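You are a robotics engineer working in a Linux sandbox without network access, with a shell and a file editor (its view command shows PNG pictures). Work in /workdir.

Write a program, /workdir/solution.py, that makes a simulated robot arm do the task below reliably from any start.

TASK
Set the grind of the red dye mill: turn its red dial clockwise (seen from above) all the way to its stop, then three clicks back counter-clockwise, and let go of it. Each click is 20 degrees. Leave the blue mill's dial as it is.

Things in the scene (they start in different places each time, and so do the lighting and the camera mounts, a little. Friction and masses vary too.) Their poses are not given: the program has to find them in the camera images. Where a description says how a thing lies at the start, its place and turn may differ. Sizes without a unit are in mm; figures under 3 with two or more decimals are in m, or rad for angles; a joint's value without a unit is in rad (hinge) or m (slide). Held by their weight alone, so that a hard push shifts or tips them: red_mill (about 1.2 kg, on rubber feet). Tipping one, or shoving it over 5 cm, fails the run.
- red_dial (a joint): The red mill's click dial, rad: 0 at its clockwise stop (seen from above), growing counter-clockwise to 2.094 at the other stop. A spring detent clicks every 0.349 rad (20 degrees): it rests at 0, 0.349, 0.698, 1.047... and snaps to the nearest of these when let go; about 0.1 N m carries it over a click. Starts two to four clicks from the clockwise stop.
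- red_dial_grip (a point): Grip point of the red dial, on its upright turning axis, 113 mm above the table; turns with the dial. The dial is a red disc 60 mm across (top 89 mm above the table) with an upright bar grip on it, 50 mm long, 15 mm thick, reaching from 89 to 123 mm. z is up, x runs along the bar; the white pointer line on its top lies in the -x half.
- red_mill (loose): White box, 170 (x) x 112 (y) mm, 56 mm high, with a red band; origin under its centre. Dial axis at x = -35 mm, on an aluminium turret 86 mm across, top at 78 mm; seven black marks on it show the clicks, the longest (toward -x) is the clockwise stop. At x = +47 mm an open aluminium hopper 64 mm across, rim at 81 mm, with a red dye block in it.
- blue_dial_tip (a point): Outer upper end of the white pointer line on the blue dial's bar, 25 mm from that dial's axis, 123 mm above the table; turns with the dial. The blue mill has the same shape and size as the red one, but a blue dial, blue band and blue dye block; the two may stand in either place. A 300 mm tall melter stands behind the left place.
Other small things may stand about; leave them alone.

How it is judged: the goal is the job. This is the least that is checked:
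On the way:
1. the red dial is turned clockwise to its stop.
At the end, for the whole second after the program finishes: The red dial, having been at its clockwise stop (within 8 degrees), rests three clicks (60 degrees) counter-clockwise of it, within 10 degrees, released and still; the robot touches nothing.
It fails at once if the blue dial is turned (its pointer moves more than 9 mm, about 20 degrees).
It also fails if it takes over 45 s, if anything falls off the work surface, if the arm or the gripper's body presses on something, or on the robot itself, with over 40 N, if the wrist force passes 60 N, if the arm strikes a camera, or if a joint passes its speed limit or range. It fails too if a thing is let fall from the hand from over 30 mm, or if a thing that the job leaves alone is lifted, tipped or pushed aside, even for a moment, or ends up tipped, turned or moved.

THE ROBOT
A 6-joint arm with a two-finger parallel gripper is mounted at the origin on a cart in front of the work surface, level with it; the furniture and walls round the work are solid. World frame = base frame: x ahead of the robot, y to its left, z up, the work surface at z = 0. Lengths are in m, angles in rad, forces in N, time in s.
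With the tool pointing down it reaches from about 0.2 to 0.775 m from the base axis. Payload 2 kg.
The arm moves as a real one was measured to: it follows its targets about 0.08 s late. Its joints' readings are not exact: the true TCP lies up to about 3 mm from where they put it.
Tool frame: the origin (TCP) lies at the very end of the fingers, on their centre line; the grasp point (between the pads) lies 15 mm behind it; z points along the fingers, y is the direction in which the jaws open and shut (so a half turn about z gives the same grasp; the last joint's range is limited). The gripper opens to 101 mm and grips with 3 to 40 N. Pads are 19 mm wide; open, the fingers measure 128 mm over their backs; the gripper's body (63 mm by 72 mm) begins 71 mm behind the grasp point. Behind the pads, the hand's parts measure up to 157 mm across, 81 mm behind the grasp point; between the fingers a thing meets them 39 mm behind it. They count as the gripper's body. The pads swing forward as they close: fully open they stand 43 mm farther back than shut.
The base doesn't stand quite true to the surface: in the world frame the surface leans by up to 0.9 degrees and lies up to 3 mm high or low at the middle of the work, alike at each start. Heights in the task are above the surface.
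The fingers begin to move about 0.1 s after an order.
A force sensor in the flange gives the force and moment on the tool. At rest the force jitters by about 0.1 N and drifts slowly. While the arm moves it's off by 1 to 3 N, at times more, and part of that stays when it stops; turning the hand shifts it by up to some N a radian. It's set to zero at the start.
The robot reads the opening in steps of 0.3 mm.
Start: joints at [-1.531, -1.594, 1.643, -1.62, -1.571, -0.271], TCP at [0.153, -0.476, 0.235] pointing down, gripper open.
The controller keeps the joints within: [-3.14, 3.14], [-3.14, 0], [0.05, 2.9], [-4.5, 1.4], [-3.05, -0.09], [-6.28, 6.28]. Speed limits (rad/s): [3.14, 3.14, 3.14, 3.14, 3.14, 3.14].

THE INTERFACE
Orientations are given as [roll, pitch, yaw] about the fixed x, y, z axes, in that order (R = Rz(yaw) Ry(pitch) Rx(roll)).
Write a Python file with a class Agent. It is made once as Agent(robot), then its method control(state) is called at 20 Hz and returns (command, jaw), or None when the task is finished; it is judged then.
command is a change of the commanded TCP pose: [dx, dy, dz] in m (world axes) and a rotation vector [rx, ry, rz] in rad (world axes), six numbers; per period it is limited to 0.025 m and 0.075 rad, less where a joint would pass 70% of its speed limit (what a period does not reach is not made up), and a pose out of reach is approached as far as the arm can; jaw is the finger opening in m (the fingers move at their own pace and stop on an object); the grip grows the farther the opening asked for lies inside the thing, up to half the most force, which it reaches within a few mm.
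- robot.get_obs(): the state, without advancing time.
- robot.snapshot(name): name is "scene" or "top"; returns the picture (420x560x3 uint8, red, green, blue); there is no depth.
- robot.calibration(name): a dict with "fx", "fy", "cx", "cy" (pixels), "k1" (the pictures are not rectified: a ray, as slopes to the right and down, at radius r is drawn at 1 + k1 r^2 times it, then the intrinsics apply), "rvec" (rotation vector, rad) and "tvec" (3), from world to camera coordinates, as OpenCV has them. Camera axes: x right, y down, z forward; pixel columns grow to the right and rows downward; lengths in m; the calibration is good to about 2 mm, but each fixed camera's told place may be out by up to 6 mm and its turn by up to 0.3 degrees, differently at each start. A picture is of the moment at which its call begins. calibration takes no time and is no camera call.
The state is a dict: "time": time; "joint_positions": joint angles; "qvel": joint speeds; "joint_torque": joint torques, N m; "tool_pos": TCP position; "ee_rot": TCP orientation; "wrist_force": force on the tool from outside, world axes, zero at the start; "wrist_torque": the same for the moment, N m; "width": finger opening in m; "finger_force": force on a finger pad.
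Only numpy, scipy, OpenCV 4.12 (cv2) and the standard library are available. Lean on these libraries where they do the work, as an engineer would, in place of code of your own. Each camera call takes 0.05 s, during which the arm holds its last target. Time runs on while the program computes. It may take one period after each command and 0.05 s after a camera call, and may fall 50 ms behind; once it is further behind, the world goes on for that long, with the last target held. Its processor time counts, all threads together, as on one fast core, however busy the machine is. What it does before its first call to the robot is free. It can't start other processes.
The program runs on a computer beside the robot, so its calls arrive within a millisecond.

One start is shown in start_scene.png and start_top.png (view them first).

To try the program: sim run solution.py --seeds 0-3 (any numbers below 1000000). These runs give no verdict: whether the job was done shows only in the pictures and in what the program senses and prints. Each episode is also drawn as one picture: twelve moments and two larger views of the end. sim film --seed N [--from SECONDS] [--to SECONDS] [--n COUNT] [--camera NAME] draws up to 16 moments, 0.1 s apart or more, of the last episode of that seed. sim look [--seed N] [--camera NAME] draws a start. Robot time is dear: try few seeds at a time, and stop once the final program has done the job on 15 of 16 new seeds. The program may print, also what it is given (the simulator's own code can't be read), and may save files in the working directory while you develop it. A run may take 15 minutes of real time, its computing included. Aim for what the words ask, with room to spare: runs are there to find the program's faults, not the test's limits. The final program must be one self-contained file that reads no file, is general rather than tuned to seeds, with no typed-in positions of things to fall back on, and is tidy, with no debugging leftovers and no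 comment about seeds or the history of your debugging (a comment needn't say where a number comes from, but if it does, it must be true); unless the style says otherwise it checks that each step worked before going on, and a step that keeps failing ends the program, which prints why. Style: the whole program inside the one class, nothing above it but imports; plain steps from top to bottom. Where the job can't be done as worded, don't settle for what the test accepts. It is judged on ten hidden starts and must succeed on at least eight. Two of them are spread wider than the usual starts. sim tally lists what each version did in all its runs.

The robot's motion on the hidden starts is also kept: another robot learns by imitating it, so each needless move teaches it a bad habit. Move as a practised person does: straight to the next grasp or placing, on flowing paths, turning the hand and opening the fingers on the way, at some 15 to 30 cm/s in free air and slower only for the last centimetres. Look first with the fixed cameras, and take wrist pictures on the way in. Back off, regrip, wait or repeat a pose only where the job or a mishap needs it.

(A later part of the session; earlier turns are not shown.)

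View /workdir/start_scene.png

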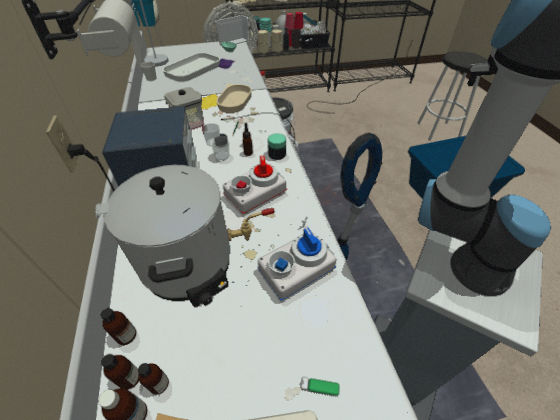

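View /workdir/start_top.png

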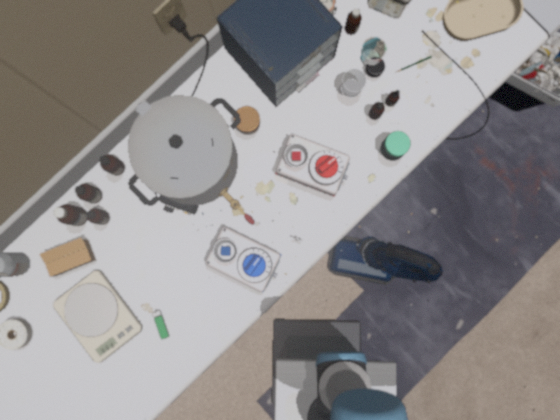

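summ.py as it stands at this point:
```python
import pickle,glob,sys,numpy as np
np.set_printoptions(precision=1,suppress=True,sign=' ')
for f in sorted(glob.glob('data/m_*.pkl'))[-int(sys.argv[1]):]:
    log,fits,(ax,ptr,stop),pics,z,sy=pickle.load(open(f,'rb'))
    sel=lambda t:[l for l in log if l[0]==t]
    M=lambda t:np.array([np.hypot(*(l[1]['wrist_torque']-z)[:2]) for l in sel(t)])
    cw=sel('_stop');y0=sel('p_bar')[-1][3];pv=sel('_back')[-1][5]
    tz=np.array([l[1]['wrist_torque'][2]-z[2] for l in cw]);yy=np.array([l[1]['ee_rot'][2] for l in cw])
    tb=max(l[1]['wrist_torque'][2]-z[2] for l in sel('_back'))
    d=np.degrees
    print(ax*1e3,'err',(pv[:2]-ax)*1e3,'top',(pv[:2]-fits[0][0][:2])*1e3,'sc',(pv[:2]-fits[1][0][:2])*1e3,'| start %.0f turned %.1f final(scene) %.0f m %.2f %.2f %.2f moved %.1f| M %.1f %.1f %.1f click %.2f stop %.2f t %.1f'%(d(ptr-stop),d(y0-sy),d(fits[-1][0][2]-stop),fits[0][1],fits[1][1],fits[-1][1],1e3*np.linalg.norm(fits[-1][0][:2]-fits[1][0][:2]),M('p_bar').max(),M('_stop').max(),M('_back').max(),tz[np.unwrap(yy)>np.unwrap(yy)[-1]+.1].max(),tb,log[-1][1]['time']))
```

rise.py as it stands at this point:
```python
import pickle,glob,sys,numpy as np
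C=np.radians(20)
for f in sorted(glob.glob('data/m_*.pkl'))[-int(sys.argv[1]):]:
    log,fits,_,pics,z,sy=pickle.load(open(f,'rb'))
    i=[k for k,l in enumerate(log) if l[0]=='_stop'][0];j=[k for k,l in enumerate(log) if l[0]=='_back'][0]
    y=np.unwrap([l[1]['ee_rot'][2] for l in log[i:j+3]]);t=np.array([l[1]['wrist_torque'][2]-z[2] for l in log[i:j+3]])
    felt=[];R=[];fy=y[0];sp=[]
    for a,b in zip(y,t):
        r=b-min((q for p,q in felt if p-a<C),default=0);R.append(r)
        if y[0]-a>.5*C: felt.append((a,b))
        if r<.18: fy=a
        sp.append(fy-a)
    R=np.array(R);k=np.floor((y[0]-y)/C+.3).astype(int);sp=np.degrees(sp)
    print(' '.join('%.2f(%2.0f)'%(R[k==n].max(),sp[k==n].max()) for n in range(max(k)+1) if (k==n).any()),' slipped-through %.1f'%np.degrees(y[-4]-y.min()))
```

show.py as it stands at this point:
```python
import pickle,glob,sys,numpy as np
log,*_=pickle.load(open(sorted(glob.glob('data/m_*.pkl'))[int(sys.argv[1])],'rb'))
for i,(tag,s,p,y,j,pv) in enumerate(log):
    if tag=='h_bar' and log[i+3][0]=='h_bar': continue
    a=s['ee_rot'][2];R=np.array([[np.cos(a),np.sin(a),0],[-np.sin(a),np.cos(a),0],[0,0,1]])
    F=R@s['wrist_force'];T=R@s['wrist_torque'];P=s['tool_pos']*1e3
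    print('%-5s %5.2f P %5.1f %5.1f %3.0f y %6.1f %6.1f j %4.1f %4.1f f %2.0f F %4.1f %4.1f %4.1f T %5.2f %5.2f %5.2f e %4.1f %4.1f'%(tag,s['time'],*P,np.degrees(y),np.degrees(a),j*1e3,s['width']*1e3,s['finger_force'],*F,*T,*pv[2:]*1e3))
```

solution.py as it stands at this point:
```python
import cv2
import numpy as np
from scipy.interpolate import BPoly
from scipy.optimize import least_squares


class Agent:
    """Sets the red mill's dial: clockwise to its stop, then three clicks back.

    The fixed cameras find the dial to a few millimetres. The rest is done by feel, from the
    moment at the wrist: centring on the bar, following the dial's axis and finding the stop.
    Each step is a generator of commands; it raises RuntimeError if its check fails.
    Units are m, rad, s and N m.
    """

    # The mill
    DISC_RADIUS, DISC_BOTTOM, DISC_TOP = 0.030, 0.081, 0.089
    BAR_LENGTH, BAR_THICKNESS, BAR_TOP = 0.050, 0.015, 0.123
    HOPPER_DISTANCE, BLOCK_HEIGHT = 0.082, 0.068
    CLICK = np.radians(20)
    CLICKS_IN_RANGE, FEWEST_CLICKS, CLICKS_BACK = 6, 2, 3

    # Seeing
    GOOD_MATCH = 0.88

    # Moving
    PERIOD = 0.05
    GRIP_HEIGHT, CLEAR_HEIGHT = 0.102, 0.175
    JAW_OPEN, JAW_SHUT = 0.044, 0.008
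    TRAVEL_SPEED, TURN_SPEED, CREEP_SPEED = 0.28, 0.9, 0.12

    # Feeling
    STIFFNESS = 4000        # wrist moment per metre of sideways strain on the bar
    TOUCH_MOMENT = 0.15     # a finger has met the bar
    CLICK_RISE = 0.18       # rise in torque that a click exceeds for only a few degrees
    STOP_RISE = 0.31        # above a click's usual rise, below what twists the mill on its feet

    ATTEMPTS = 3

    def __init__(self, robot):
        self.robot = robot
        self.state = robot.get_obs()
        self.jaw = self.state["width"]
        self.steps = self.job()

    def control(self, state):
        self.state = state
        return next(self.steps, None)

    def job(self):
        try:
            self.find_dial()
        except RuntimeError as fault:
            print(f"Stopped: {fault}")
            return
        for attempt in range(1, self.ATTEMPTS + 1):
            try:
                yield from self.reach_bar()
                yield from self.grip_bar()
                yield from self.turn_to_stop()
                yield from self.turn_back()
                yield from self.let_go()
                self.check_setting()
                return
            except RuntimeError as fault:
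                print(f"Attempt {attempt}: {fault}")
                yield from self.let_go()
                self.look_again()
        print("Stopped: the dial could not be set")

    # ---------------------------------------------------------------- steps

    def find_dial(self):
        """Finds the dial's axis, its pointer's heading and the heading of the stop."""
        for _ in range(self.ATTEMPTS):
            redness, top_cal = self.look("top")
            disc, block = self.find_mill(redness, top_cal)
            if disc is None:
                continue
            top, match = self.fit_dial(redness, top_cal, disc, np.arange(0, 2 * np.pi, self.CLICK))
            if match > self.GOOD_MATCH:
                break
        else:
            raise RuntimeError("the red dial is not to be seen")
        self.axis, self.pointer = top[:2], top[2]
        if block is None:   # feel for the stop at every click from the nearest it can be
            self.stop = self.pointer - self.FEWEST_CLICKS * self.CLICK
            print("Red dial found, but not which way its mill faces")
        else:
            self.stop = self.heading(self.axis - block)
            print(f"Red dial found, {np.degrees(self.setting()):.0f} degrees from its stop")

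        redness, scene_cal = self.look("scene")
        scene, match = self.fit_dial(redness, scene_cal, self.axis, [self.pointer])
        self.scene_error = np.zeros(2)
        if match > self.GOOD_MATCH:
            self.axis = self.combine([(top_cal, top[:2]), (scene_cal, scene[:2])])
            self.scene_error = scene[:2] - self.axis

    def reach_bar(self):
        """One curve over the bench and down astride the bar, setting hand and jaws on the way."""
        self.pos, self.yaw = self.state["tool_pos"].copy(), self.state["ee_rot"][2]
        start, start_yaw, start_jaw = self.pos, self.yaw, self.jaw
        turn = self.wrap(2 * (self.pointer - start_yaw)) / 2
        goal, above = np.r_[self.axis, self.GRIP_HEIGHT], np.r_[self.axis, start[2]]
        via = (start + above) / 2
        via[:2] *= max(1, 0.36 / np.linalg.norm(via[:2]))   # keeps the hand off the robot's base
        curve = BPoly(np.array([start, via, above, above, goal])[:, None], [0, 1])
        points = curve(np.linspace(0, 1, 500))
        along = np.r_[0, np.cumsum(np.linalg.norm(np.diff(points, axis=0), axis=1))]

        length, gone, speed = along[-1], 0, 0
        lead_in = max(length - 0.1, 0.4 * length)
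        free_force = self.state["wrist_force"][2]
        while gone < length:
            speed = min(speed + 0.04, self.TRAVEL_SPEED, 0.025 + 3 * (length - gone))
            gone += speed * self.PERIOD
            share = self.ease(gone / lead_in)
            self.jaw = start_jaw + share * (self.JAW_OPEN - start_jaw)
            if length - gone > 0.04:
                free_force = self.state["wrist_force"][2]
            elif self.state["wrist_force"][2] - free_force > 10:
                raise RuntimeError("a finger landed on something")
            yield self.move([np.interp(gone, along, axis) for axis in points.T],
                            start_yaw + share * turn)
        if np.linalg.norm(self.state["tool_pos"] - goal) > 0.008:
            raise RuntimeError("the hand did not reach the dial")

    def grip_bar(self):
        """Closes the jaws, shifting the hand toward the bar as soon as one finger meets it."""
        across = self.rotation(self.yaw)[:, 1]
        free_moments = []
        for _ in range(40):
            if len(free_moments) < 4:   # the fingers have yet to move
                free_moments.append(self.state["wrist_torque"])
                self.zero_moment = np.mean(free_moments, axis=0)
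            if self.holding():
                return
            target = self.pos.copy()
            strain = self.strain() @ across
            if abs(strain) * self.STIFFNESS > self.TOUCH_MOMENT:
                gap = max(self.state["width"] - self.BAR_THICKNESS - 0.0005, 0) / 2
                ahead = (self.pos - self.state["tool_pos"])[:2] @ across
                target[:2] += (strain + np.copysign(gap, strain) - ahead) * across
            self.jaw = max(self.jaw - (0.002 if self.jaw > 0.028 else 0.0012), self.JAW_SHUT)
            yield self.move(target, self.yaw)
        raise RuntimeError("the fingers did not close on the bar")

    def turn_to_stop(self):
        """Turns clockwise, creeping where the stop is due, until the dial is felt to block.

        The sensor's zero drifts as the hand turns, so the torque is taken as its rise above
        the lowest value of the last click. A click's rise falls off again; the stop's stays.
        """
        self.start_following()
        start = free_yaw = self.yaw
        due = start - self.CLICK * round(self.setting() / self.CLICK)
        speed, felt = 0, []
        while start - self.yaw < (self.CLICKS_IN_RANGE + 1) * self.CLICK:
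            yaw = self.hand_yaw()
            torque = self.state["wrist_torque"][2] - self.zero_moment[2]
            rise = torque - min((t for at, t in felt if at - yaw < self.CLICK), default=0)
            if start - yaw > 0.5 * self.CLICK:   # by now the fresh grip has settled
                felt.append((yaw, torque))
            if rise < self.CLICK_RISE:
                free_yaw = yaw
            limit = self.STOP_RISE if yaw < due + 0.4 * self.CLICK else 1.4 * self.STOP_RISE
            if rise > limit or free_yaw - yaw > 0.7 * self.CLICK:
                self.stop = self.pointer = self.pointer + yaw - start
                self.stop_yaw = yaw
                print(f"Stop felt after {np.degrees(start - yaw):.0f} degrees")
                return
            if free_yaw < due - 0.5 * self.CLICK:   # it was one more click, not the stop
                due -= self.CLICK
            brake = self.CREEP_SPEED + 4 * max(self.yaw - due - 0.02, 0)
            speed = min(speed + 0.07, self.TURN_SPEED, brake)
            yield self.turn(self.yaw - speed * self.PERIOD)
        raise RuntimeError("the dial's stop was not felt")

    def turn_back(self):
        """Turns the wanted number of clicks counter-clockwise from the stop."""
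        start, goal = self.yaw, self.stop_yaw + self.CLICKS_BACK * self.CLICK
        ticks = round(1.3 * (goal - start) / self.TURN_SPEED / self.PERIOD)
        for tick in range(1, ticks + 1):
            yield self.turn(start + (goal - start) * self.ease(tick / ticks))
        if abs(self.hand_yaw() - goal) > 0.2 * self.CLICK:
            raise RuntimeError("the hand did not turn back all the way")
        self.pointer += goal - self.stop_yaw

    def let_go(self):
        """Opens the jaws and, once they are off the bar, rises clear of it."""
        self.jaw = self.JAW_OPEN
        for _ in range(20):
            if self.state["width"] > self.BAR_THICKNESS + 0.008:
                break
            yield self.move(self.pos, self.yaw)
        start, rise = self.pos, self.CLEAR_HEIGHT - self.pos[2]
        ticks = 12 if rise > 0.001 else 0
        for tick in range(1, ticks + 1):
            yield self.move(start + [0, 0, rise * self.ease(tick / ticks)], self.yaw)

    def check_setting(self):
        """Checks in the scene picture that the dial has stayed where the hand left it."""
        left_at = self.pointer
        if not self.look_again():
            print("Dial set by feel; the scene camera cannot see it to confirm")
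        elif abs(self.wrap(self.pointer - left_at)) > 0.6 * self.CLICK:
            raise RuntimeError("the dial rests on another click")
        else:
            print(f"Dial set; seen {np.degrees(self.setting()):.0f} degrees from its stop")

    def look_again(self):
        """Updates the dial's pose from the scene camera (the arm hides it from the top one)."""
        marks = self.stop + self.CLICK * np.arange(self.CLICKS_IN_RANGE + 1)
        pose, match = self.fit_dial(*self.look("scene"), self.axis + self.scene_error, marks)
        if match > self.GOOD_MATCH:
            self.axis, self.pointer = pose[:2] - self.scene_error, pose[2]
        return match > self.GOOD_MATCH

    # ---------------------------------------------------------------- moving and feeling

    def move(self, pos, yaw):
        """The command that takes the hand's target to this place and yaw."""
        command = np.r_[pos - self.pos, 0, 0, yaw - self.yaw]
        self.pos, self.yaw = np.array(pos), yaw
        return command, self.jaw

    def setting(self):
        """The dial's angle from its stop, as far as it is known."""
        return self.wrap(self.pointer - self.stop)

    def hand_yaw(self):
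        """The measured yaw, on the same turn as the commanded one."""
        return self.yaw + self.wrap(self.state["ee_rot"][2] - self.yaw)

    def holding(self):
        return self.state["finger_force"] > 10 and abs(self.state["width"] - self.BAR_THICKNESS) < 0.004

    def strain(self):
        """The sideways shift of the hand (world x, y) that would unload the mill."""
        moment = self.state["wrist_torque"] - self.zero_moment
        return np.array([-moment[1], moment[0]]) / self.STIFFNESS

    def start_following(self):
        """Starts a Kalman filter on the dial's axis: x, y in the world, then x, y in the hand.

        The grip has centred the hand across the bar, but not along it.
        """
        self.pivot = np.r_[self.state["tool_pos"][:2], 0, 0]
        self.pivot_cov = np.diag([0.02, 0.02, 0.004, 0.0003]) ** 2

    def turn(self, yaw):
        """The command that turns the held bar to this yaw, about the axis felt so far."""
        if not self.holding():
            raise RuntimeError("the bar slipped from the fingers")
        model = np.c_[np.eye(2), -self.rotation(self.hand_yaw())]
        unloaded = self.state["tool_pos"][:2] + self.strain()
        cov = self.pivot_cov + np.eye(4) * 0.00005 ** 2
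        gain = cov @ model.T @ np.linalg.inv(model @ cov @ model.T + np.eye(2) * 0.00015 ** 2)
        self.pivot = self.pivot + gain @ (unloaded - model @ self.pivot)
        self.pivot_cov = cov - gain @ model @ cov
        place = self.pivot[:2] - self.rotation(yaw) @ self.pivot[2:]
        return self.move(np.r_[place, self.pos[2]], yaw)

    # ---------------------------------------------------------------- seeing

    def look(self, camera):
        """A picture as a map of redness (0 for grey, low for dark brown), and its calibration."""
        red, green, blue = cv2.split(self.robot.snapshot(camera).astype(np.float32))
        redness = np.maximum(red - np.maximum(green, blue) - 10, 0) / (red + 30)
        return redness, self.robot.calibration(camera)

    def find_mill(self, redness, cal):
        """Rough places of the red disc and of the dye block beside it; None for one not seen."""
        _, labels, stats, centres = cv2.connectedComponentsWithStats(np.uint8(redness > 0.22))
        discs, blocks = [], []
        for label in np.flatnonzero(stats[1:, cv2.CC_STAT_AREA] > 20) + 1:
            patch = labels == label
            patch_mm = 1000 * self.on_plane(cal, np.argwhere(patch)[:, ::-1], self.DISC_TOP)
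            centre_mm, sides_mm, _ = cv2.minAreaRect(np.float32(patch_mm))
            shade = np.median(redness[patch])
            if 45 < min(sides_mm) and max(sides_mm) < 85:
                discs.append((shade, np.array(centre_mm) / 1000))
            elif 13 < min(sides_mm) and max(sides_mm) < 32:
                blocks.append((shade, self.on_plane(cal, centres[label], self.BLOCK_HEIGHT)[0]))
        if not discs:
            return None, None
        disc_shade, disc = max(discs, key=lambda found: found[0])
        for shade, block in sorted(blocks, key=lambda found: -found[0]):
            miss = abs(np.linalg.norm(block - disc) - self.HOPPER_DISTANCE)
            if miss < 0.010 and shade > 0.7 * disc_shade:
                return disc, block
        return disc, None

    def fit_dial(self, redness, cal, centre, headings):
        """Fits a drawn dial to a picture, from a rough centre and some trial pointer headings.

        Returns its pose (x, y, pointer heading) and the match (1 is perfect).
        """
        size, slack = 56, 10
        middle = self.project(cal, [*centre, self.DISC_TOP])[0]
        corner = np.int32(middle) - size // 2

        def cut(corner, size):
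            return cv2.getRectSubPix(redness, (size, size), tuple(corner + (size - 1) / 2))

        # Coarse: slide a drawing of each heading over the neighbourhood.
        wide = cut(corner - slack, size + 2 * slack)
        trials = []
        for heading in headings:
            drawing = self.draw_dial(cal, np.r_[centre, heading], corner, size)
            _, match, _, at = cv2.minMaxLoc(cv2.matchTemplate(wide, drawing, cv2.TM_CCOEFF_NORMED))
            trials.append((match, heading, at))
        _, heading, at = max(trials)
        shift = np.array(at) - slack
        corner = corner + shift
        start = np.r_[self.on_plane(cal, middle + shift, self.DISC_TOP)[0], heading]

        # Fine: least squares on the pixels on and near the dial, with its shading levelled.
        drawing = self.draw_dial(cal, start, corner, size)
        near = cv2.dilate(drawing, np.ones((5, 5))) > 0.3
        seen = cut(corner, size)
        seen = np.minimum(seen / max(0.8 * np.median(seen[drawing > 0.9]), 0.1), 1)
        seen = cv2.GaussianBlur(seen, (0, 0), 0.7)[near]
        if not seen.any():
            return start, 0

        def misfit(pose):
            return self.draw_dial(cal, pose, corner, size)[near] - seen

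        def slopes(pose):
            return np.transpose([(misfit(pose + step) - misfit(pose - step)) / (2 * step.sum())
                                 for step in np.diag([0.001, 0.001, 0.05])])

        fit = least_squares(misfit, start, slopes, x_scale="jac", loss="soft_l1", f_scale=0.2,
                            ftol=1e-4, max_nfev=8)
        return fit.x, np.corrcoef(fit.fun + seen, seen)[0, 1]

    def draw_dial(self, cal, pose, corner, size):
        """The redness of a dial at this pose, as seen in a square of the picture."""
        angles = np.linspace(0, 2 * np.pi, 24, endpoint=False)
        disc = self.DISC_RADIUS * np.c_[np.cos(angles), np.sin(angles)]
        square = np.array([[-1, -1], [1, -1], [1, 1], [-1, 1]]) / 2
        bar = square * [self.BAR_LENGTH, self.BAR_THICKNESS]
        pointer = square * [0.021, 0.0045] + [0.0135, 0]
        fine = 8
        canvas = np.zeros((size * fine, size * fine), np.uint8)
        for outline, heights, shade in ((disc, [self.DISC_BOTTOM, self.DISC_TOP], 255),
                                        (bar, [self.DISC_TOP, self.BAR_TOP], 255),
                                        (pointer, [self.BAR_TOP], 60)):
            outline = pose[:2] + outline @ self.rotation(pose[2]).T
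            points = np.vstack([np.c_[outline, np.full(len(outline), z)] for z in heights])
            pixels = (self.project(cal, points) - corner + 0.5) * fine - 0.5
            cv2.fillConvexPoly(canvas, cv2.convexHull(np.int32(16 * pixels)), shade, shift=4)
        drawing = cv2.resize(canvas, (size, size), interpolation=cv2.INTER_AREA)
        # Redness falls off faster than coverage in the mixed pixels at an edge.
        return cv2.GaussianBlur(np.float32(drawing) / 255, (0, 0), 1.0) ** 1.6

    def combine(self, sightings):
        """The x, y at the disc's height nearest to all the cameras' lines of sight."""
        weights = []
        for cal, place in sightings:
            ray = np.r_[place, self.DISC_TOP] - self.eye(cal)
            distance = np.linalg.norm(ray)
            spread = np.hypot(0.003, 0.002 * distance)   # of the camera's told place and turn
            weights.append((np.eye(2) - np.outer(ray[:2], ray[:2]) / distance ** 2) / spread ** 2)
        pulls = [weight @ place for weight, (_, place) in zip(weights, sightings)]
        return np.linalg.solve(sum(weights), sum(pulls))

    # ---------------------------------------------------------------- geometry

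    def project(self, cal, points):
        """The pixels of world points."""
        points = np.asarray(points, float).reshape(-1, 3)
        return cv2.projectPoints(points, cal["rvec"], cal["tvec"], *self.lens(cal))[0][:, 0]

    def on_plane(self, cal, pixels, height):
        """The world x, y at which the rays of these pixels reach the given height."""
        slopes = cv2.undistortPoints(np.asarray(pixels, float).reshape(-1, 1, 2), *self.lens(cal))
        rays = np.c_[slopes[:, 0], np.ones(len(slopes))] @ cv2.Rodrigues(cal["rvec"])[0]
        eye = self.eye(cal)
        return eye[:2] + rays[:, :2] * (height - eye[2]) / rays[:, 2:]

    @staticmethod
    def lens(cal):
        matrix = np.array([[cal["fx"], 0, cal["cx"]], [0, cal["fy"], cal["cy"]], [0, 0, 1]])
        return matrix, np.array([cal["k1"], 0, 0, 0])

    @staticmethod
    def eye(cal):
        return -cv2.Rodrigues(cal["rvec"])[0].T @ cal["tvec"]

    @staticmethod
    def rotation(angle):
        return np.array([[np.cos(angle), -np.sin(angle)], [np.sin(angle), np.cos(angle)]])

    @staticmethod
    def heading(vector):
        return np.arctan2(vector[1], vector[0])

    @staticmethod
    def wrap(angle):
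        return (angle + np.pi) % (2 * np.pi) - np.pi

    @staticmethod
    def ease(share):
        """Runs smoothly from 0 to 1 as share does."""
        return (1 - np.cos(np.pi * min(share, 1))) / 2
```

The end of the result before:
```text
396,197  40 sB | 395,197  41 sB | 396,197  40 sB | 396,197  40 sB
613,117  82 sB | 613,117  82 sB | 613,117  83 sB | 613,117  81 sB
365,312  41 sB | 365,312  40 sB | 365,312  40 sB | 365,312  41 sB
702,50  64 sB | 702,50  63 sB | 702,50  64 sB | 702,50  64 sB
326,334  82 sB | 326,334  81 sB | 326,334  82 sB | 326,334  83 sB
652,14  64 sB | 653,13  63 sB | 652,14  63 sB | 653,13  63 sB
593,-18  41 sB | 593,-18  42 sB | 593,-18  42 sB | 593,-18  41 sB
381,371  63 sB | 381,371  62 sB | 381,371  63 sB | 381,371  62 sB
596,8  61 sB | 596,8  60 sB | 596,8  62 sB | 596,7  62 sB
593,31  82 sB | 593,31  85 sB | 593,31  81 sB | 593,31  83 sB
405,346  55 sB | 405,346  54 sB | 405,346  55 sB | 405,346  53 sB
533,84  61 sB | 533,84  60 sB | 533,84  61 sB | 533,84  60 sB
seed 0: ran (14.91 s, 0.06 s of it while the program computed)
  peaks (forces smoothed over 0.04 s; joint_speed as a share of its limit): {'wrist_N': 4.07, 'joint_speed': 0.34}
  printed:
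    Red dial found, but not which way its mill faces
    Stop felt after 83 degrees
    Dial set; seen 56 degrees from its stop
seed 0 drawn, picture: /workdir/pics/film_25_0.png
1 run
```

```bash
cd /workdir; python3 - <<'E'
s=open('solution.py').read()
a=s.index("    def control");b=s.index("    # ---------------------------------------------------------------- steps")
s=s[:a]+'''    def control(self, state):
        self.state = state
        try:
            return next(self.steps, None)
        except RuntimeError as fault:
            print(f"Stopped: {fault}")
            return None

    def job(self):
        self.find_dial()
        for attempt in range(1, self.ATTEMPTS + 1):
            try:
                yield from self.reach_bar()
                yield from self.grip_bar()
                yield from self.turn_to_stop()
                yield from self.turn_back()
                yield from self.let_go()
                self.check_setting()
                return
            except RuntimeError as fault:
                print(f"Attempt {attempt}: {fault}")
                yield from self.let_go()
                self.look_again()
        raise RuntimeError("the dial could not be set")

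'''+s[b:]
s=s.replace('''            yield self.move(self.pos, self.yaw)
        start, rise''','''            yield self.move(self.pos, self.yaw)
        else:
            raise RuntimeError("the jaws did not open")
        start, rise''')
open('solution.py','w').write(s)
E
sim run solution.py --seeds 1000-1007 | grep -v -E 'drawn|printed'
```

```text
seed 1000: ran (10.15 s, 0.05 s of it while the program computed)
  peaks (forces smoothed over 0.04 s; joint_speed as a share of its limit): {'wrist_N': 7.79, 'joint_speed': 0.34}
    Red dial found, 72 degrees from its stop
    Stop felt after 74 degrees
    Dial set; seen 64 degrees from its stop
seed 1001: ran (10.25 s, 0.15 s of it while the program computed)
  peaks (forces smoothed over 0.04 s; joint_speed as a share of its limit): {'wrist_N': 3.66, 'joint_speed': 0.34}
    Red dial found, 42 degrees from its stop
    Stop felt after 42 degrees
    Dial set; seen 58 degrees from its stop
seed 1002: ran (11.42 s, 0.12 s of it while the program computed)
  peaks (forces smoothed over 0.04 s; joint_speed as a share of its limit): {'wrist_N': 3.97, 'joint_speed': 0.34}
    Red dial found, 49 degrees from its stop
    Stop felt after 51 degrees
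    Dial set; seen 63 degrees from its stop
seed 1003: ran (10.59 s, 0.09 s of it while the program computed)
  peaks (forces smoothed over 0.04 s; joint_speed as a share of its limit): {'wrist_N': 4.22, 'joint_speed': 0.34}
    Red dial found, 62 degrees from its stop
    Stop felt after 62 degrees
    Dial set; seen 60 degrees from its stop
seed 1004: ran (10.3 s, 0.05 s of it while the program computed)
  peaks (forces smoothed over 0.04 s; joint_speed as a share of its limit): {'wrist_N': 4.19, 'joint_speed': 0.34}
    Red dial found, 74 degrees from its stop
    Stop felt after 74 degrees
    Dial set; seen 54 degrees from its stop
seed 1005: ran (11.0 s, 0.05 s of it while the program computed)
  peaks (forces smoothed over 0.04 s; joint_speed as a share of its limit): {'wrist_N': 5.81, 'joint_speed': 0.33}
    Red dial found, 48 degrees from its stop
    Stop felt after 49 degrees
    Dial set; seen 60 degrees from its stop
seed 1006: ran (11.26 s, 0.06 s of it while the program computed)
  peaks (forces smoothed over 0.04 s; joint_speed as a share of its limit): {'wrist_N': 6.81, 'joint_speed': 0.33}
    Red dial found, 62 degrees from its stop
    Stop felt after 63 degrees
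    Dial set; seen 60 degrees from its stop
seed 1007: ran (10.05 s, 0.1 s of it while the program computed)
  peaks (forces smoothed over 0.04 s; joint_speed as a share of its limit): {'wrist_N': 3.89, 'joint_speed': 0.36}
    Red dial found, 39 degrees from its stop
    Stop felt after 40 degrees
    Dial set; seen 61 degrees from its stop
8 run
```

```bash
cd /workdir; python3 - <<'E'
s=open('solution.py').read()
s=s.replace("due = start - self.CLICK * round(self.setting() / self.CLICK)","due = start - self.setting()   # not rounded: friction can hold the dial between clicks")
s=s.replace('''            if free_yaw < due - 0.5 * self.CLICK:   # it was one more click, not the stop
                due -= self.CLICK
''','')
s=s.replace("# feel for the stop at every click from the nearest it can be","# feel for the stop from the nearest that it can be")
s=s.replace("creeping where the stop is due","creeping once the stop is due")
open('solution.py','w').write(s)
E
cat solution.py wrap.txt > dev.py; sim run dev.py --seeds 1002 | grep -v drawn;  sim run dev.py --seeds 1004 | grep -v drawn; python3 summ.py 2; python3 rise.py 2; python3 show.py -1 | tail -22 | head -12
```

```text
seed 1002: ran (10.27 s, 0.07 s of it while the program computed)
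  peaks (forces smoothed over 0.04 s; joint_speed as a share of its limit): {'wrist_N': 3.97, 'joint_speed': 0.34}
  printed:
    Red dial found, 49 degrees from its stop
    Stop felt after 51 degrees
    Dial set; seen 63 degrees from its stop
1 run
seed 1004: ran (10.78 s, 0.13 s of it while the program computed)
  peaks (forces smoothed over 0.04 s; joint_speed as a share of its limit): {'wrist_N': 4.16, 'joint_speed': 0.34}
  printed:
    Red dial found, 74 degrees from its stop
    Stop felt after 74 degrees
    Dial set; seen 55 degrees from its stop
1 run
[ 397.3  145.5] err [-0.1  1. ] top [-4.   4.5] sc [ 3.7 -4.1] | start 409 turned 50.8 final(scene) 421 m 1.00 0.99 0.99 moved 0.1| M 0.1 0.5 0.4 click 0.20 stop 0.34 t 8.9
[ 656.4   36.4] err [-2.3  0.4] top [ 2.1  5.6] sc [-4.7 -5.4] | start 434 turned 74.1 final(scene) 415 m 0.99 0.98 0.98 moved 0.8| M 0.7 0.6 0.5 click 0.22 stop 0.41 t 9.3
0.11( 0) 0.22( 3) 0.43( 1)  slipped-through 0.6
0.08( 0) 0.22( 2) 0.26( 3) 0.27( 3) 0.48( 1)  slipped-through 0.6
_back  8.30 P 655.2  35.1 102 y  -57.9  -61.9 j 11.2 14.5 f 17 F -1.7  0.6  3.3 T -0.34  0.18 -0.01 e -2.0 -0.0
_back  8.35 P 655.3  35.1 102 y  -56.8  -60.1 j 11.2 14.5 f 17 F -1.1 -0.0  3.1 T -0.35  0.21  0.03 e -2.0 -0.0
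_back  8.40 P 655.3  35.2 102 y  -56.1  -58.7 j 11.2 14.5 f 17 F -0.7 -0.2  3.1 T -0.34  0.20  0.04 e -2.0 -0.0
_back  8.45 P 655.3  35.2 102 y  -55.6  -57.5 j 11.2 14.5 f 17 F -0.8 -0.5  3.1 T -0.34  0.22  0.06 e -2.0 -0.0
_back  8.50 P 655.4  35.2 102 y  -55.4  -56.5 j 11.2 14.5 f 17 F -0.6  0.3  3.2 T -0.32  0.22  0.06 e -2.0 -0.0
et_go  8.55 P 655.4  35.2 102 y  -55.4  -55.9 j 44.0 14.5 f 17 F -0.6  0.7  3.7 T -0.34  0.21  0.07 e -2.0 -0.0
et_go  8.60 P 655.4  35.2 102 y  -55.4  -55.6 j 44.0 14.5 f 17 F -0.6  0.3  3.7 T -0.33  0.23  0.08 e -2.0 -0.0
et_go  8.65 P 655.4  35.2 102 y  -55.4  -55.5 j 44.0 14.5 f 17 F -0.3  0.6  3.6 T -0.33  0.22  0.06 e -2.0 -0.0
et_go  8.70 P 655.3  35.2 102 y  -55.4  -55.4 j 44.0 19.6 f  0 F  0.1  1.0  0.2 T -0.00 -0.01  0.02 e -2.0 -0.0
et_go  8.75 P 655.3  35.2 102 y  -55.4  -55.4 j 44.0 25.8 f  0 F  0.1  0.9  0.2 T -0.00  0.01  0.02 e -2.0 -0.0
et_go  8.80 P 655.2  35.2 102 y  -55.4  -55.4 j 44.0 32.1 f  0 F  0.0  0.7 -0.1 T -0.01 -0.00  0.02 e -2.0 -0.0
et_go  8.85 P 655.2  35.2 103 y  -55.4  -55.4 j 44.0 38.3 f  0 F  0.2  0.3 -0.8 T  0.01  0.00  0.01 e -2.0 -0.0
```

```bash
cd /workdir; sim run solution.py --seeds 2000-2007 | grep -v -E 'printed' | sed 's/(forces.*limit)//' ; sim run solution.py --seeds 2008-2015 | grep -v -E 'printed'| sed 's/(forces.*limit)//'
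```

```text
seed 2000: ran (10.05 s, 0.1 s of it while the program computed)
  peaks : {'wrist_N': 5.25, 'joint_speed': 0.34}
    Red dial found, 41 degrees from its stop
    Stop felt after 41 degrees
    Dial set; seen 60 degrees from its stop
seed 2001: ran (10.9 s)
  peaks : {'wrist_N': 5.89, 'joint_speed': 0.34}
    Red dial found, 61 degrees from its stop
    Stop felt after 62 degrees
    Dial set; seen 57 degrees from its stop
seed 2002: ran (10.69 s, 0.14 s of it while the program computed)
  peaks : {'wrist_N': 10.89, 'joint_speed': 0.34}
    Red dial found, 50 degrees from its stop
    Stop felt after 51 degrees
    Dial set; seen 59 degrees from its stop
seed 2003: ran (10.82 s, 0.07 s of it while the program computed)
  peaks : {'wrist_N': 5.12, 'joint_speed': 0.34}
    Red dial found, 62 degrees from its stop
    Stop felt after 63 degrees
    Dial set; seen 59 degrees from its stop
seed 2004: ran (10.81 s, 0.06 s of it while the program computed)
  peaks : {'wrist_N': 4.24, 'joint_speed': 0.34}
    Red dial found, 61 degrees from its stop
    Stop felt after 62 degrees
    Dial set; seen 57 degrees from its stop
seed 2005: ran (10.22 s, 0.17 s of it while the program computed)
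  peaks : {'wrist_N': 4.17, 'joint_speed': 0.34}
    Red dial found, 41 degrees from its stop
    Stop felt after 42 degrees
    Dial set; seen 53 degrees from its stop
seed 2006: ran (10.85 s)
  peaks : {'wrist_N': 7.69, 'joint_speed': 0.34}
    Red dial found, 73 degrees from its stop
    Stop felt after 75 degrees
    Dial set; seen 66 degrees from its stop
seed 2007: ran (10.45 s)
  peaks : {'wrist_N': 7.51, 'joint_speed': 0.34}
    Red dial found, 42 degrees from its stop
    Stop felt after 43 degrees
    Dial set; seen 58 degrees from its stop
seed 2000 drawn, picture: /workdir/pics/film_43_2000.png
seed 2001 drawn, picture: /workdir/pics/film_43_2001.png
seed 2002 drawn, picture: /workdir/pics/film_43_2002.png
seed 2003 drawn, picture: /workdir/pics/film_43_2003.png
seed 2004 drawn, picture: /workdir/pics/film_43_2004.png
seed 2005 drawn, picture: /workdir/pics/film_43_2005.png
seed 2006 drawn, picture: /workdir/pics/film_43_2006.png
seed 2007 drawn, picture: /workdir/pics/film_43_2007.png
8 run
seed 2008: ran (10.63 s, 0.08 s of it while the program computed)
  peaks : {'wrist_N': 4.31, 'joint_speed': 0.36}
    Red dial found, 60 degrees from its stop
    Stop felt after 61 degrees
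    Dial set; seen 66 degrees from its stop
seed 2009: ran (10.17 s, 0.12 s of it while the program computed)
  peaks : {'wrist_N': 2.97, 'joint_speed': 0.34}
    Red dial found, 43 degrees from its stop
    Stop felt after 43 degrees
    Dial set; seen 63 degrees from its stop
seed 2010: ran (10.02 s, 0.12 s of it while the program computed)
  peaks : {'wrist_N': 3.07, 'joint_speed': 0.34}
    Red dial found, 42 degrees from its stop
    Stop felt after 43 degrees
    Dial set; seen 60 degrees from its stop
seed 2011: ran (10.92 s, 0.12 s of it while the program computed)
  peaks : {'wrist_N': 5.23, 'joint_speed': 0.34}
    Red dial found, 62 degrees from its stop
    Stop felt after 63 degrees
    Dial set; seen 61 degrees from its stop
seed 2012: ran (10.42 s, 0.07 s of it while the program computed)
  peaks : {'wrist_N': 3.31, 'joint_speed': 0.34}
    Red dial found, 64 degrees from its stop
    Stop felt after 65 degrees
    Dial set; seen 60 degrees from its stop
seed 2013: ran (10.87 s, 0.07 s of it while the program computed)
  peaks : {'wrist_N': 8.28, 'joint_speed': 0.34}
    Red dial found, 54 degrees from its stop
    Stop felt after 56 degrees
    Dial set; seen 58 degrees from its stop
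seed 2014: ran (10.94 s, 0.14 s of it while the program computed)
  peaks : {'wrist_N': 2.47, 'joint_speed': 0.34}
    Red dial found, 82 degrees from its stop
    Stop felt after 82 degrees
    Dial set; seen 55 degrees from its stop
seed 2015: ran (11.19 s, 0.14 s of it while the program computed)
  peaks : {'wrist_N': 6.23, 'joint_speed': 0.34}
    Red dial found, 81 degrees from its stop
    Stop felt after 81 degrees
    Dial set; seen 57 degrees from its stop
seed 2008 drawn, picture: /workdir/pics/film_51_2008.png
seed 2009 drawn, picture: /workdir/pics/film_51_2009.png
seed 2010 drawn, picture: /workdir/pics/film_51_2010.png
seed 2011 drawn, picture: /workdir/pics/film_51_2011.png
seed 2012 drawn, picture: /workdir/pics/film_51_2012.png
seed 2013 drawn, picture: /workdir/pics/film_51_2013.png
seed 2014 drawn, picture: /workdir/pics/film_51_2014.png
seed 2015 drawn, picture: /workdir/pics/film_51_2015.png
8 run
```

View /workdir/pics/film_43_2002.png

View /workdir/pics/film_43_2005.png

```bash
cd /workdir; sim tally; sed -n 1,235p solution.py
```

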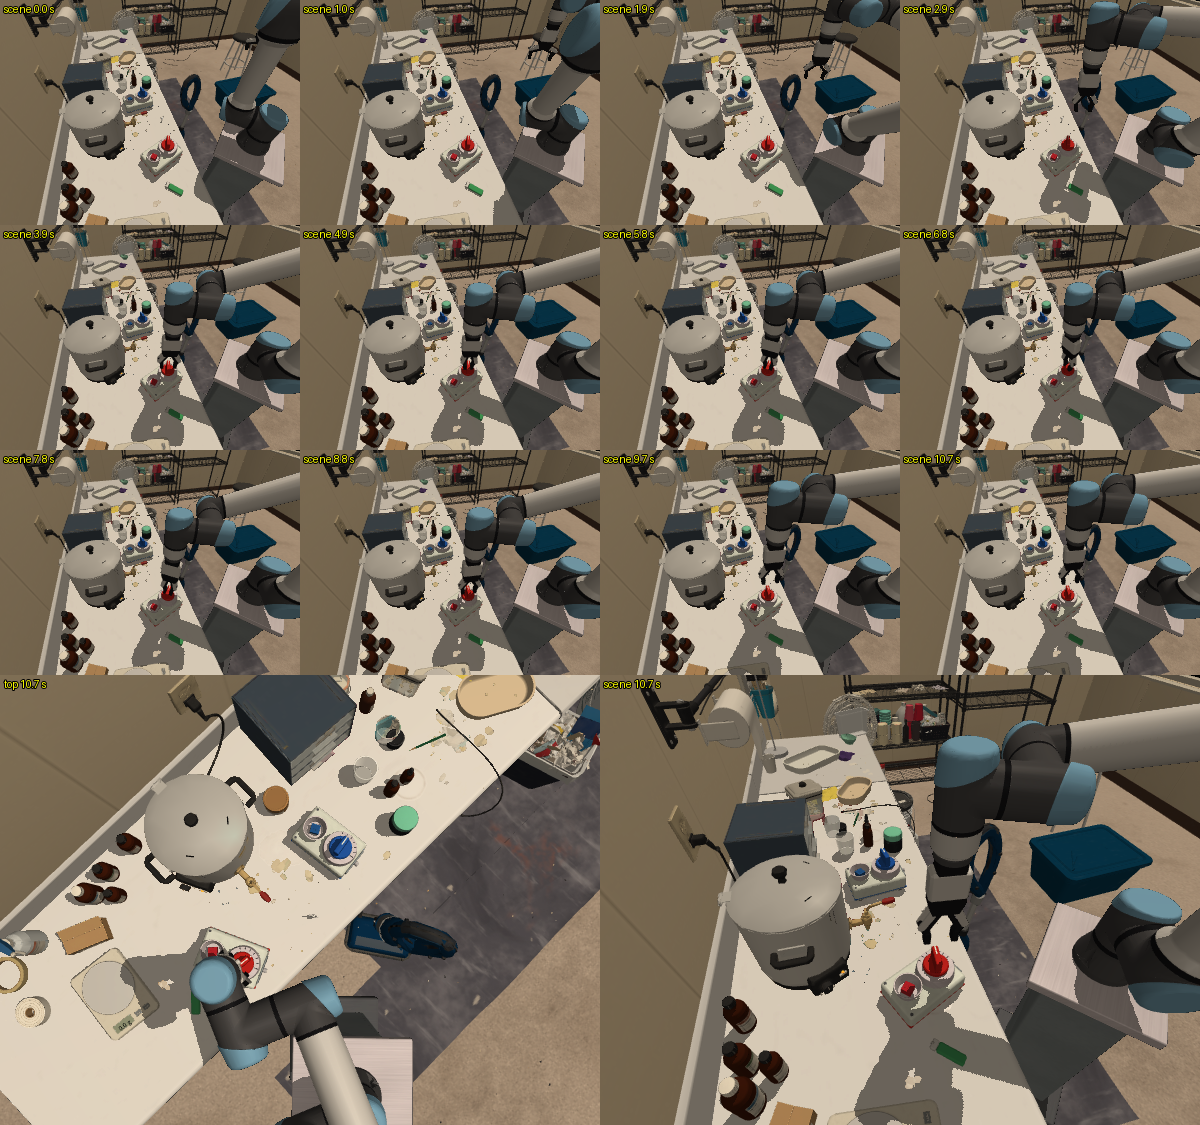

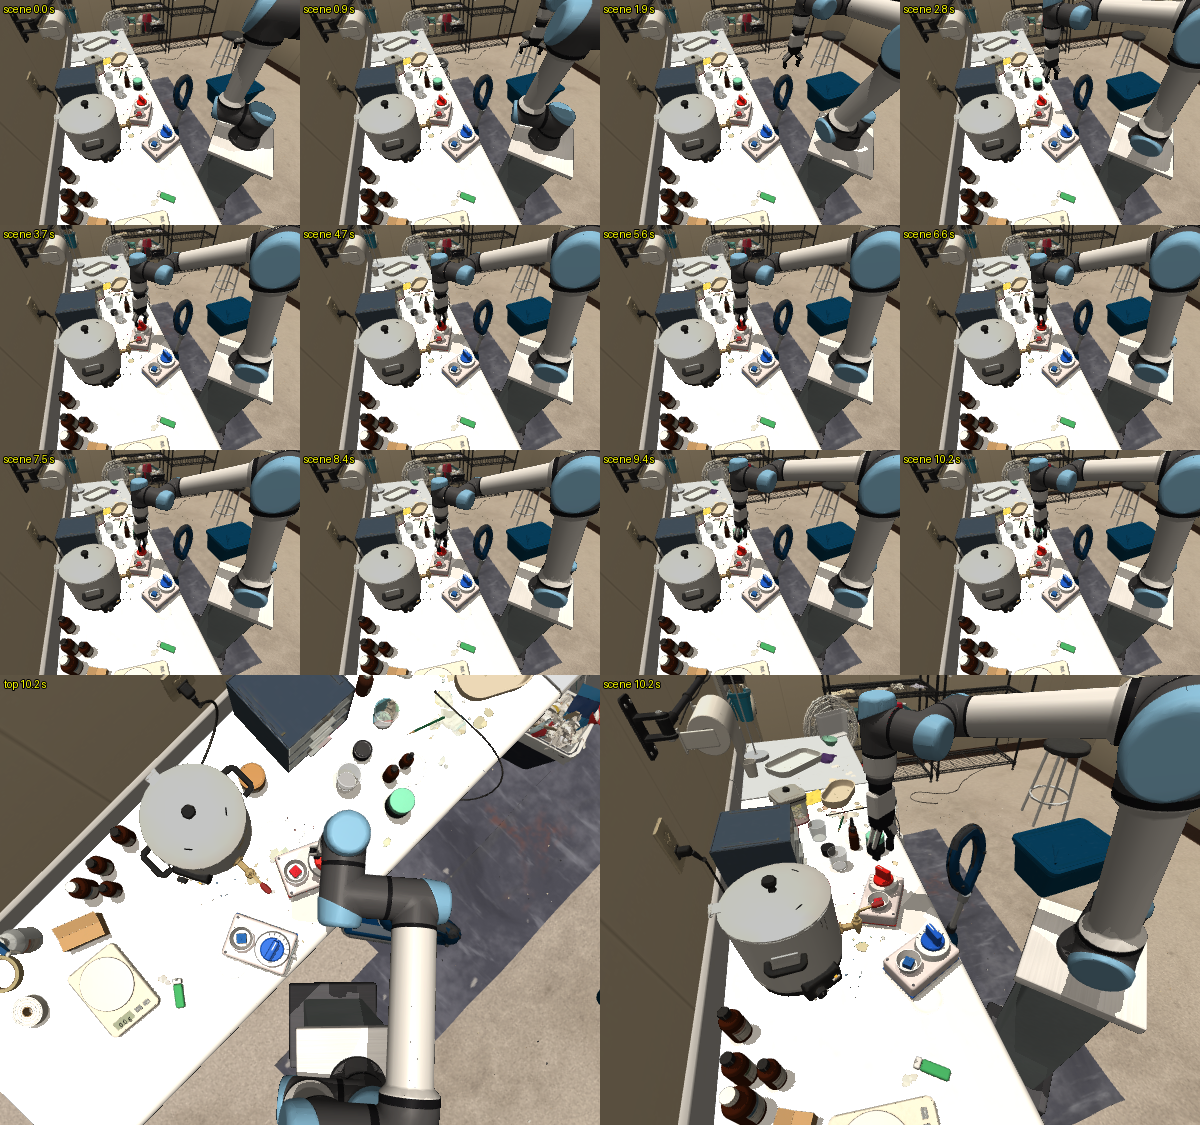

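```text
version 1, probe.py: 4 runs, on seeds 0-3; peak wrist force 0 N, highest fall 0 mm, largest shift of a thing to be left alone 0 mm
version 2, probe.py: 8 runs, on seeds 4-11; peak wrist force 0 N, highest fall 0 mm, largest shift of a thing to be left alone 0 mm
version 3, exp.py: 2 runs, on seeds 0-1; peak wrist force 10 N, highest fall 0 mm, largest shift of a thing to be left alone 0 mm
version 4, dev.py: 3 runs, on seeds 1-3; peak wrist force 9 N, highest fall 0 mm, largest shift of a thing to be left alone 0 mm
version 5, f1.py: 1 runs, on seeds 4; peak wrist force 7 N, highest fall 0 mm, largest shift of a thing to be left alone 0 mm
version 6, f2.py: 1 runs, on seeds 5; peak wrist force 6 N, highest fall 0 mm, largest shift of a thing to be left alone 0 mm
version 7, f3.py: 1 runs, on seeds 7; peak wrist force 7 N, highest fall 0 mm, largest shift of a thing to be left alone 0 mm
version 8, dev.py: 4 runs, on seeds 20-23; peak wrist force 8 N, highest fall 0 mm, largest shift of a thing to be left alone 0 mm
version 9, f1.py: 1 runs, on seeds 0; peak wrist force 4 N, highest fall 0 mm, largest shift of a thing to be left alone 0 mm
version 10, solution.py: 8 runs, on seeds 1000-1007; peak wrist force 8 N, highest fall 0 mm, largest shift of a thing to be left alone 0 mm
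version 11, dev.py: 2 runs, on seeds 1002,1004; peak wrist force 4 N, highest fall 0 mm, largest shift of a thing to be left alone 0 mm
version 12, solution.py as it stands: 16 runs, on seeds 2000-2015; peak wrist force 11 N, highest fall 0 mm, largest shift of a thing to be left alone 0 mm
import cv2
import numpy as np
from scipy.interpolate import BPoly
from scipy.optimize import least_squares


class Agent:
    """Sets the red mill's dial: clockwise to its stop, then three clicks back.

    The fixed cameras find the dial to a few millimetres. The rest is done by feel, from the
    moment at the wrist: centring on the bar, following the dial's axis and finding the stop.
    Each step is a generator of commands; it raises RuntimeError if its check fails.
    Units are m, rad, s and N m.
    """

    # The mill
    DISC_RADIUS, DISC_BOTTOM, DISC_TOP = 0.030, 0.081, 0.089
    BAR_LENGTH, BAR_THICKNESS, BAR_TOP = 0.050, 0.015, 0.123
    HOPPER_DISTANCE, BLOCK_HEIGHT = 0.082, 0.068
    CLICK = np.radians(20)
    CLICKS_IN_RANGE, FEWEST_CLICKS, CLICKS_BACK = 6, 2, 3

    # Seeing
    GOOD_MATCH = 0.88

    # Moving
    PERIOD = 0.05
    GRIP_HEIGHT, CLEAR_HEIGHT = 0.102, 0.175
    JAW_OPEN, JAW_SHUT = 0.044, 0.008
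    TRAVEL_SPEED, TURN_SPEED, CREEP_SPEED = 0.28, 0.9, 0.12

    # Feeling
    STIFFNESS = 4000        # wrist moment per metre of sideways strain on the bar
    TOUCH_MOMENT = 0.15     # a finger has met the bar
    CLICK_RISE = 0.18       # rise in torque that a click exceeds for only a few degrees
    STOP_RISE = 0.31        # above a click's usual rise, below what twists the mill on its feet

    ATTEMPTS = 3

    def __init__(self, robot):
        self.robot = robot
        self.state = robot.get_obs()
        self.jaw = self.state["width"]
        self.steps = self.job()

    def control(self, state):
        self.state = state
        try:
            return next(self.steps, None)
        except RuntimeError as fault:
            print(f"Stopped: {fault}")
            return None

    def job(self):
        self.find_dial()
        for attempt in range(1, self.ATTEMPTS + 1):
            try:
                yield from self.reach_bar()
                yield from self.grip_bar()
                yield from self.turn_to_stop()
                yield from self.turn_back()
                yield from self.let_go()
                self.check_setting()
                return
            except RuntimeError as fault:
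                print(f"Attempt {attempt}: {fault}")
                yield from self.let_go()
                self.look_again()
        raise RuntimeError("the dial could not be set")

    # ---------------------------------------------------------------- steps

    def find_dial(self):
        """Finds the dial's axis, its pointer's heading and the heading of the stop."""
        for _ in range(self.ATTEMPTS):
            redness, top_cal = self.look("top")
            disc, block = self.find_mill(redness, top_cal)
            if disc is None:
                continue
            top, match = self.fit_dial(redness, top_cal, disc, np.arange(0, 2 * np.pi, self.CLICK))
            if match > self.GOOD_MATCH:
                break
        else:
            raise RuntimeError("the red dial is not to be seen")
        self.axis, self.pointer = top[:2], top[2]
        if block is None:   # feel for the stop from the nearest that it can be
            self.stop = self.pointer - self.FEWEST_CLICKS * self.CLICK
            print("Red dial found, but not which way its mill faces")
        else:
            self.stop = self.heading(self.axis - block)
            print(f"Red dial found, {np.degrees(self.setting()):.0f} degrees from its stop")

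        redness, scene_cal = self.look("scene")
        scene, match = self.fit_dial(redness, scene_cal, self.axis, [self.pointer])
        self.scene_error = np.zeros(2)
        if match > self.GOOD_MATCH:
            self.axis = self.combine([(top_cal, top[:2]), (scene_cal, scene[:2])])
            self.scene_error = scene[:2] - self.axis

    def reach_bar(self):
        """One curve over the bench and down astride the bar, setting hand and jaws on the way."""
        self.pos, self.yaw = self.state["tool_pos"].copy(), self.state["ee_rot"][2]
        start, start_yaw, start_jaw = self.pos, self.yaw, self.jaw
        turn = self.wrap(2 * (self.pointer - start_yaw)) / 2
        goal, above = np.r_[self.axis, self.GRIP_HEIGHT], np.r_[self.axis, start[2]]
        via = (start + above) / 2
        via[:2] *= max(1, 0.36 / np.linalg.norm(via[:2]))   # keeps the hand off the robot's base
        curve = BPoly(np.array([start, via, above, above, goal])[:, None], [0, 1])
        points = curve(np.linspace(0, 1, 500))
        along = np.r_[0, np.cumsum(np.linalg.norm(np.diff(points, axis=0), axis=1))]

        length, gone, speed = along[-1], 0, 0
        lead_in = max(length - 0.1, 0.4 * length)
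        free_force = self.state["wrist_force"][2]
        while gone < length:
            speed = min(speed + 0.04, self.TRAVEL_SPEED, 0.025 + 3 * (length - gone))
            gone += speed * self.PERIOD
            share = self.ease(gone / lead_in)
            self.jaw = start_jaw + share * (self.JAW_OPEN - start_jaw)
            if length - gone > 0.04:
                free_force = self.state["wrist_force"][2]
            elif self.state["wrist_force"][2] - free_force > 10:
                raise RuntimeError("a finger landed on something")
            yield self.move([np.interp(gone, along, axis) for axis in points.T],
                            start_yaw + share * turn)
        if np.linalg.norm(self.state["tool_pos"] - goal) > 0.008:
            raise RuntimeError("the hand did not reach the dial")

    def grip_bar(self):
        """Closes the jaws, shifting the hand toward the bar as soon as one finger meets it."""
        across = self.rotation(self.yaw)[:, 1]
        free_moments = []
        for _ in range(40):
            if len(free_moments) < 4:   # the fingers have yet to move
                free_moments.append(self.state["wrist_torque"])
                self.zero_moment = np.mean(free_moments, axis=0)
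            if self.holding():
                return
            target = self.pos.copy()
            strain = self.strain() @ across
            if abs(strain) * self.STIFFNESS > self.TOUCH_MOMENT:
                gap = max(self.state["width"] - self.BAR_THICKNESS - 0.0005, 0) / 2
                ahead = (self.pos - self.state["tool_pos"])[:2] @ across
                target[:2] += (strain + np.copysign(gap, strain) - ahead) * across
            self.jaw = max(self.jaw - (0.002 if self.jaw > 0.028 else 0.0012), self.JAW_SHUT)
            yield self.move(target, self.yaw)
        raise RuntimeError("the fingers did not close on the bar")

    def turn_to_stop(self):
        """Turns clockwise, creeping once the stop is due, until the dial is felt to block.

        The sensor's zero drifts as the hand turns, so the torque is taken as its rise above
        the lowest value of the last click. A click's rise falls off again; the stop's stays.
        """
        self.start_following()
        start = free_yaw = self.yaw
        due = start - self.setting()   # not rounded: friction can hold the dial between clicks
        speed, felt = 0, []
        while start - self.yaw < (self.CLICKS_IN_RANGE + 1) * self.CLICK:
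            yaw = self.hand_yaw()
            torque = self.state["wrist_torque"][2] - self.zero_moment[2]
            rise = torque - min((t for at, t in felt if at - yaw < self.CLICK), default=0)
            if start - yaw > 0.5 * self.CLICK:   # by now the fresh grip has settled
                felt.append((yaw, torque))
            if rise < self.CLICK_RISE:
                free_yaw = yaw
            limit = self.STOP_RISE if yaw < due + 0.4 * self.CLICK else 1.4 * self.STOP_RISE
            if rise > limit or free_yaw - yaw > 0.7 * self.CLICK:
                self.stop = self.pointer = self.pointer + yaw - start
                self.stop_yaw = yaw
                print(f"Stop felt after {np.degrees(start - yaw):.0f} degrees")
                return
            brake = self.CREEP_SPEED + 4 * max(self.yaw - due - 0.02, 0)
            speed = min(speed + 0.07, self.TURN_SPEED, brake)
            yield self.turn(self.yaw - speed * self.PERIOD)
        raise RuntimeError("the dial's stop was not felt")

    def turn_back(self):
        """Turns the wanted number of clicks counter-clockwise from the stop."""
        start, goal = self.yaw, self.stop_yaw + self.CLICKS_BACK * self.CLICK
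        ticks = round(1.3 * (goal - start) / self.TURN_SPEED / self.PERIOD)
        for tick in range(1, ticks + 1):
            yield self.turn(start + (goal - start) * self.ease(tick / ticks))
        if abs(self.hand_yaw() - goal) > 0.2 * self.CLICK:
            raise RuntimeError("the hand did not turn back all the way")
        self.pointer += goal - self.stop_yaw

    def let_go(self):
        """Opens the jaws and, once they are off the bar, rises clear of it."""
        self.jaw = self.JAW_OPEN
        for _ in range(20):
            if self.state["width"] > self.BAR_THICKNESS + 0.008:
                break
            yield self.move(self.pos, self.yaw)
        else:
            raise RuntimeError("the jaws did not open")
        start, rise = self.pos, self.CLEAR_HEIGHT - self.pos[2]
        ticks = 12 if rise > 0.001 else 0
        for tick in range(1, ticks + 1):
            yield self.move(start + [0, 0, rise * self.ease(tick / ticks)], self.yaw)

    def check_setting(self):
        """Checks in the scene picture that the dial has stayed where the hand left it."""
        left_at = self.pointer
        if not self.look_again():
            print("Dial set by feel; the scene camera cannot see it to confirm")
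        elif abs(self.wrap(self.pointer - left_at)) > 0.6 * self.CLICK:
            raise RuntimeError("the dial rests on another click")
        else:
            print(f"Dial set; seen {np.degrees(self.setting()):.0f} degrees from its stop")

    def look_again(self):
        """Updates the dial's pose from the scene camera (the arm hides it from the top one)."""
        marks = self.stop + self.CLICK * np.arange(self.CLICKS_IN_RANGE + 1)
        pose, match = self.fit_dial(*self.look("scene"), self.axis + self.scene_error, marks)
        if match > self.GOOD_MATCH:
            self.axis, self.pointer = pose[:2] - self.scene_error, pose[2]
        return match > self.GOOD_MATCH

    # ---------------------------------------------------------------- moving and feeling

    def move(self, pos, yaw):
        """The command that takes the hand's target to this place and yaw."""
        command = np.r_[pos - self.pos, 0, 0, yaw - self.yaw]
        self.pos, self.yaw = np.array(pos), yaw
        return command, self.jaw

    def setting(self):
        """The dial's angle from its stop, as far as it is known."""
        return self.wrap(self.pointer - self.stop)

    def hand_yaw(self):
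        """The measured yaw, on the same turn as the commanded one."""
        return self.yaw + self.wrap(self.state["ee_rot"][2] - self.yaw)
```

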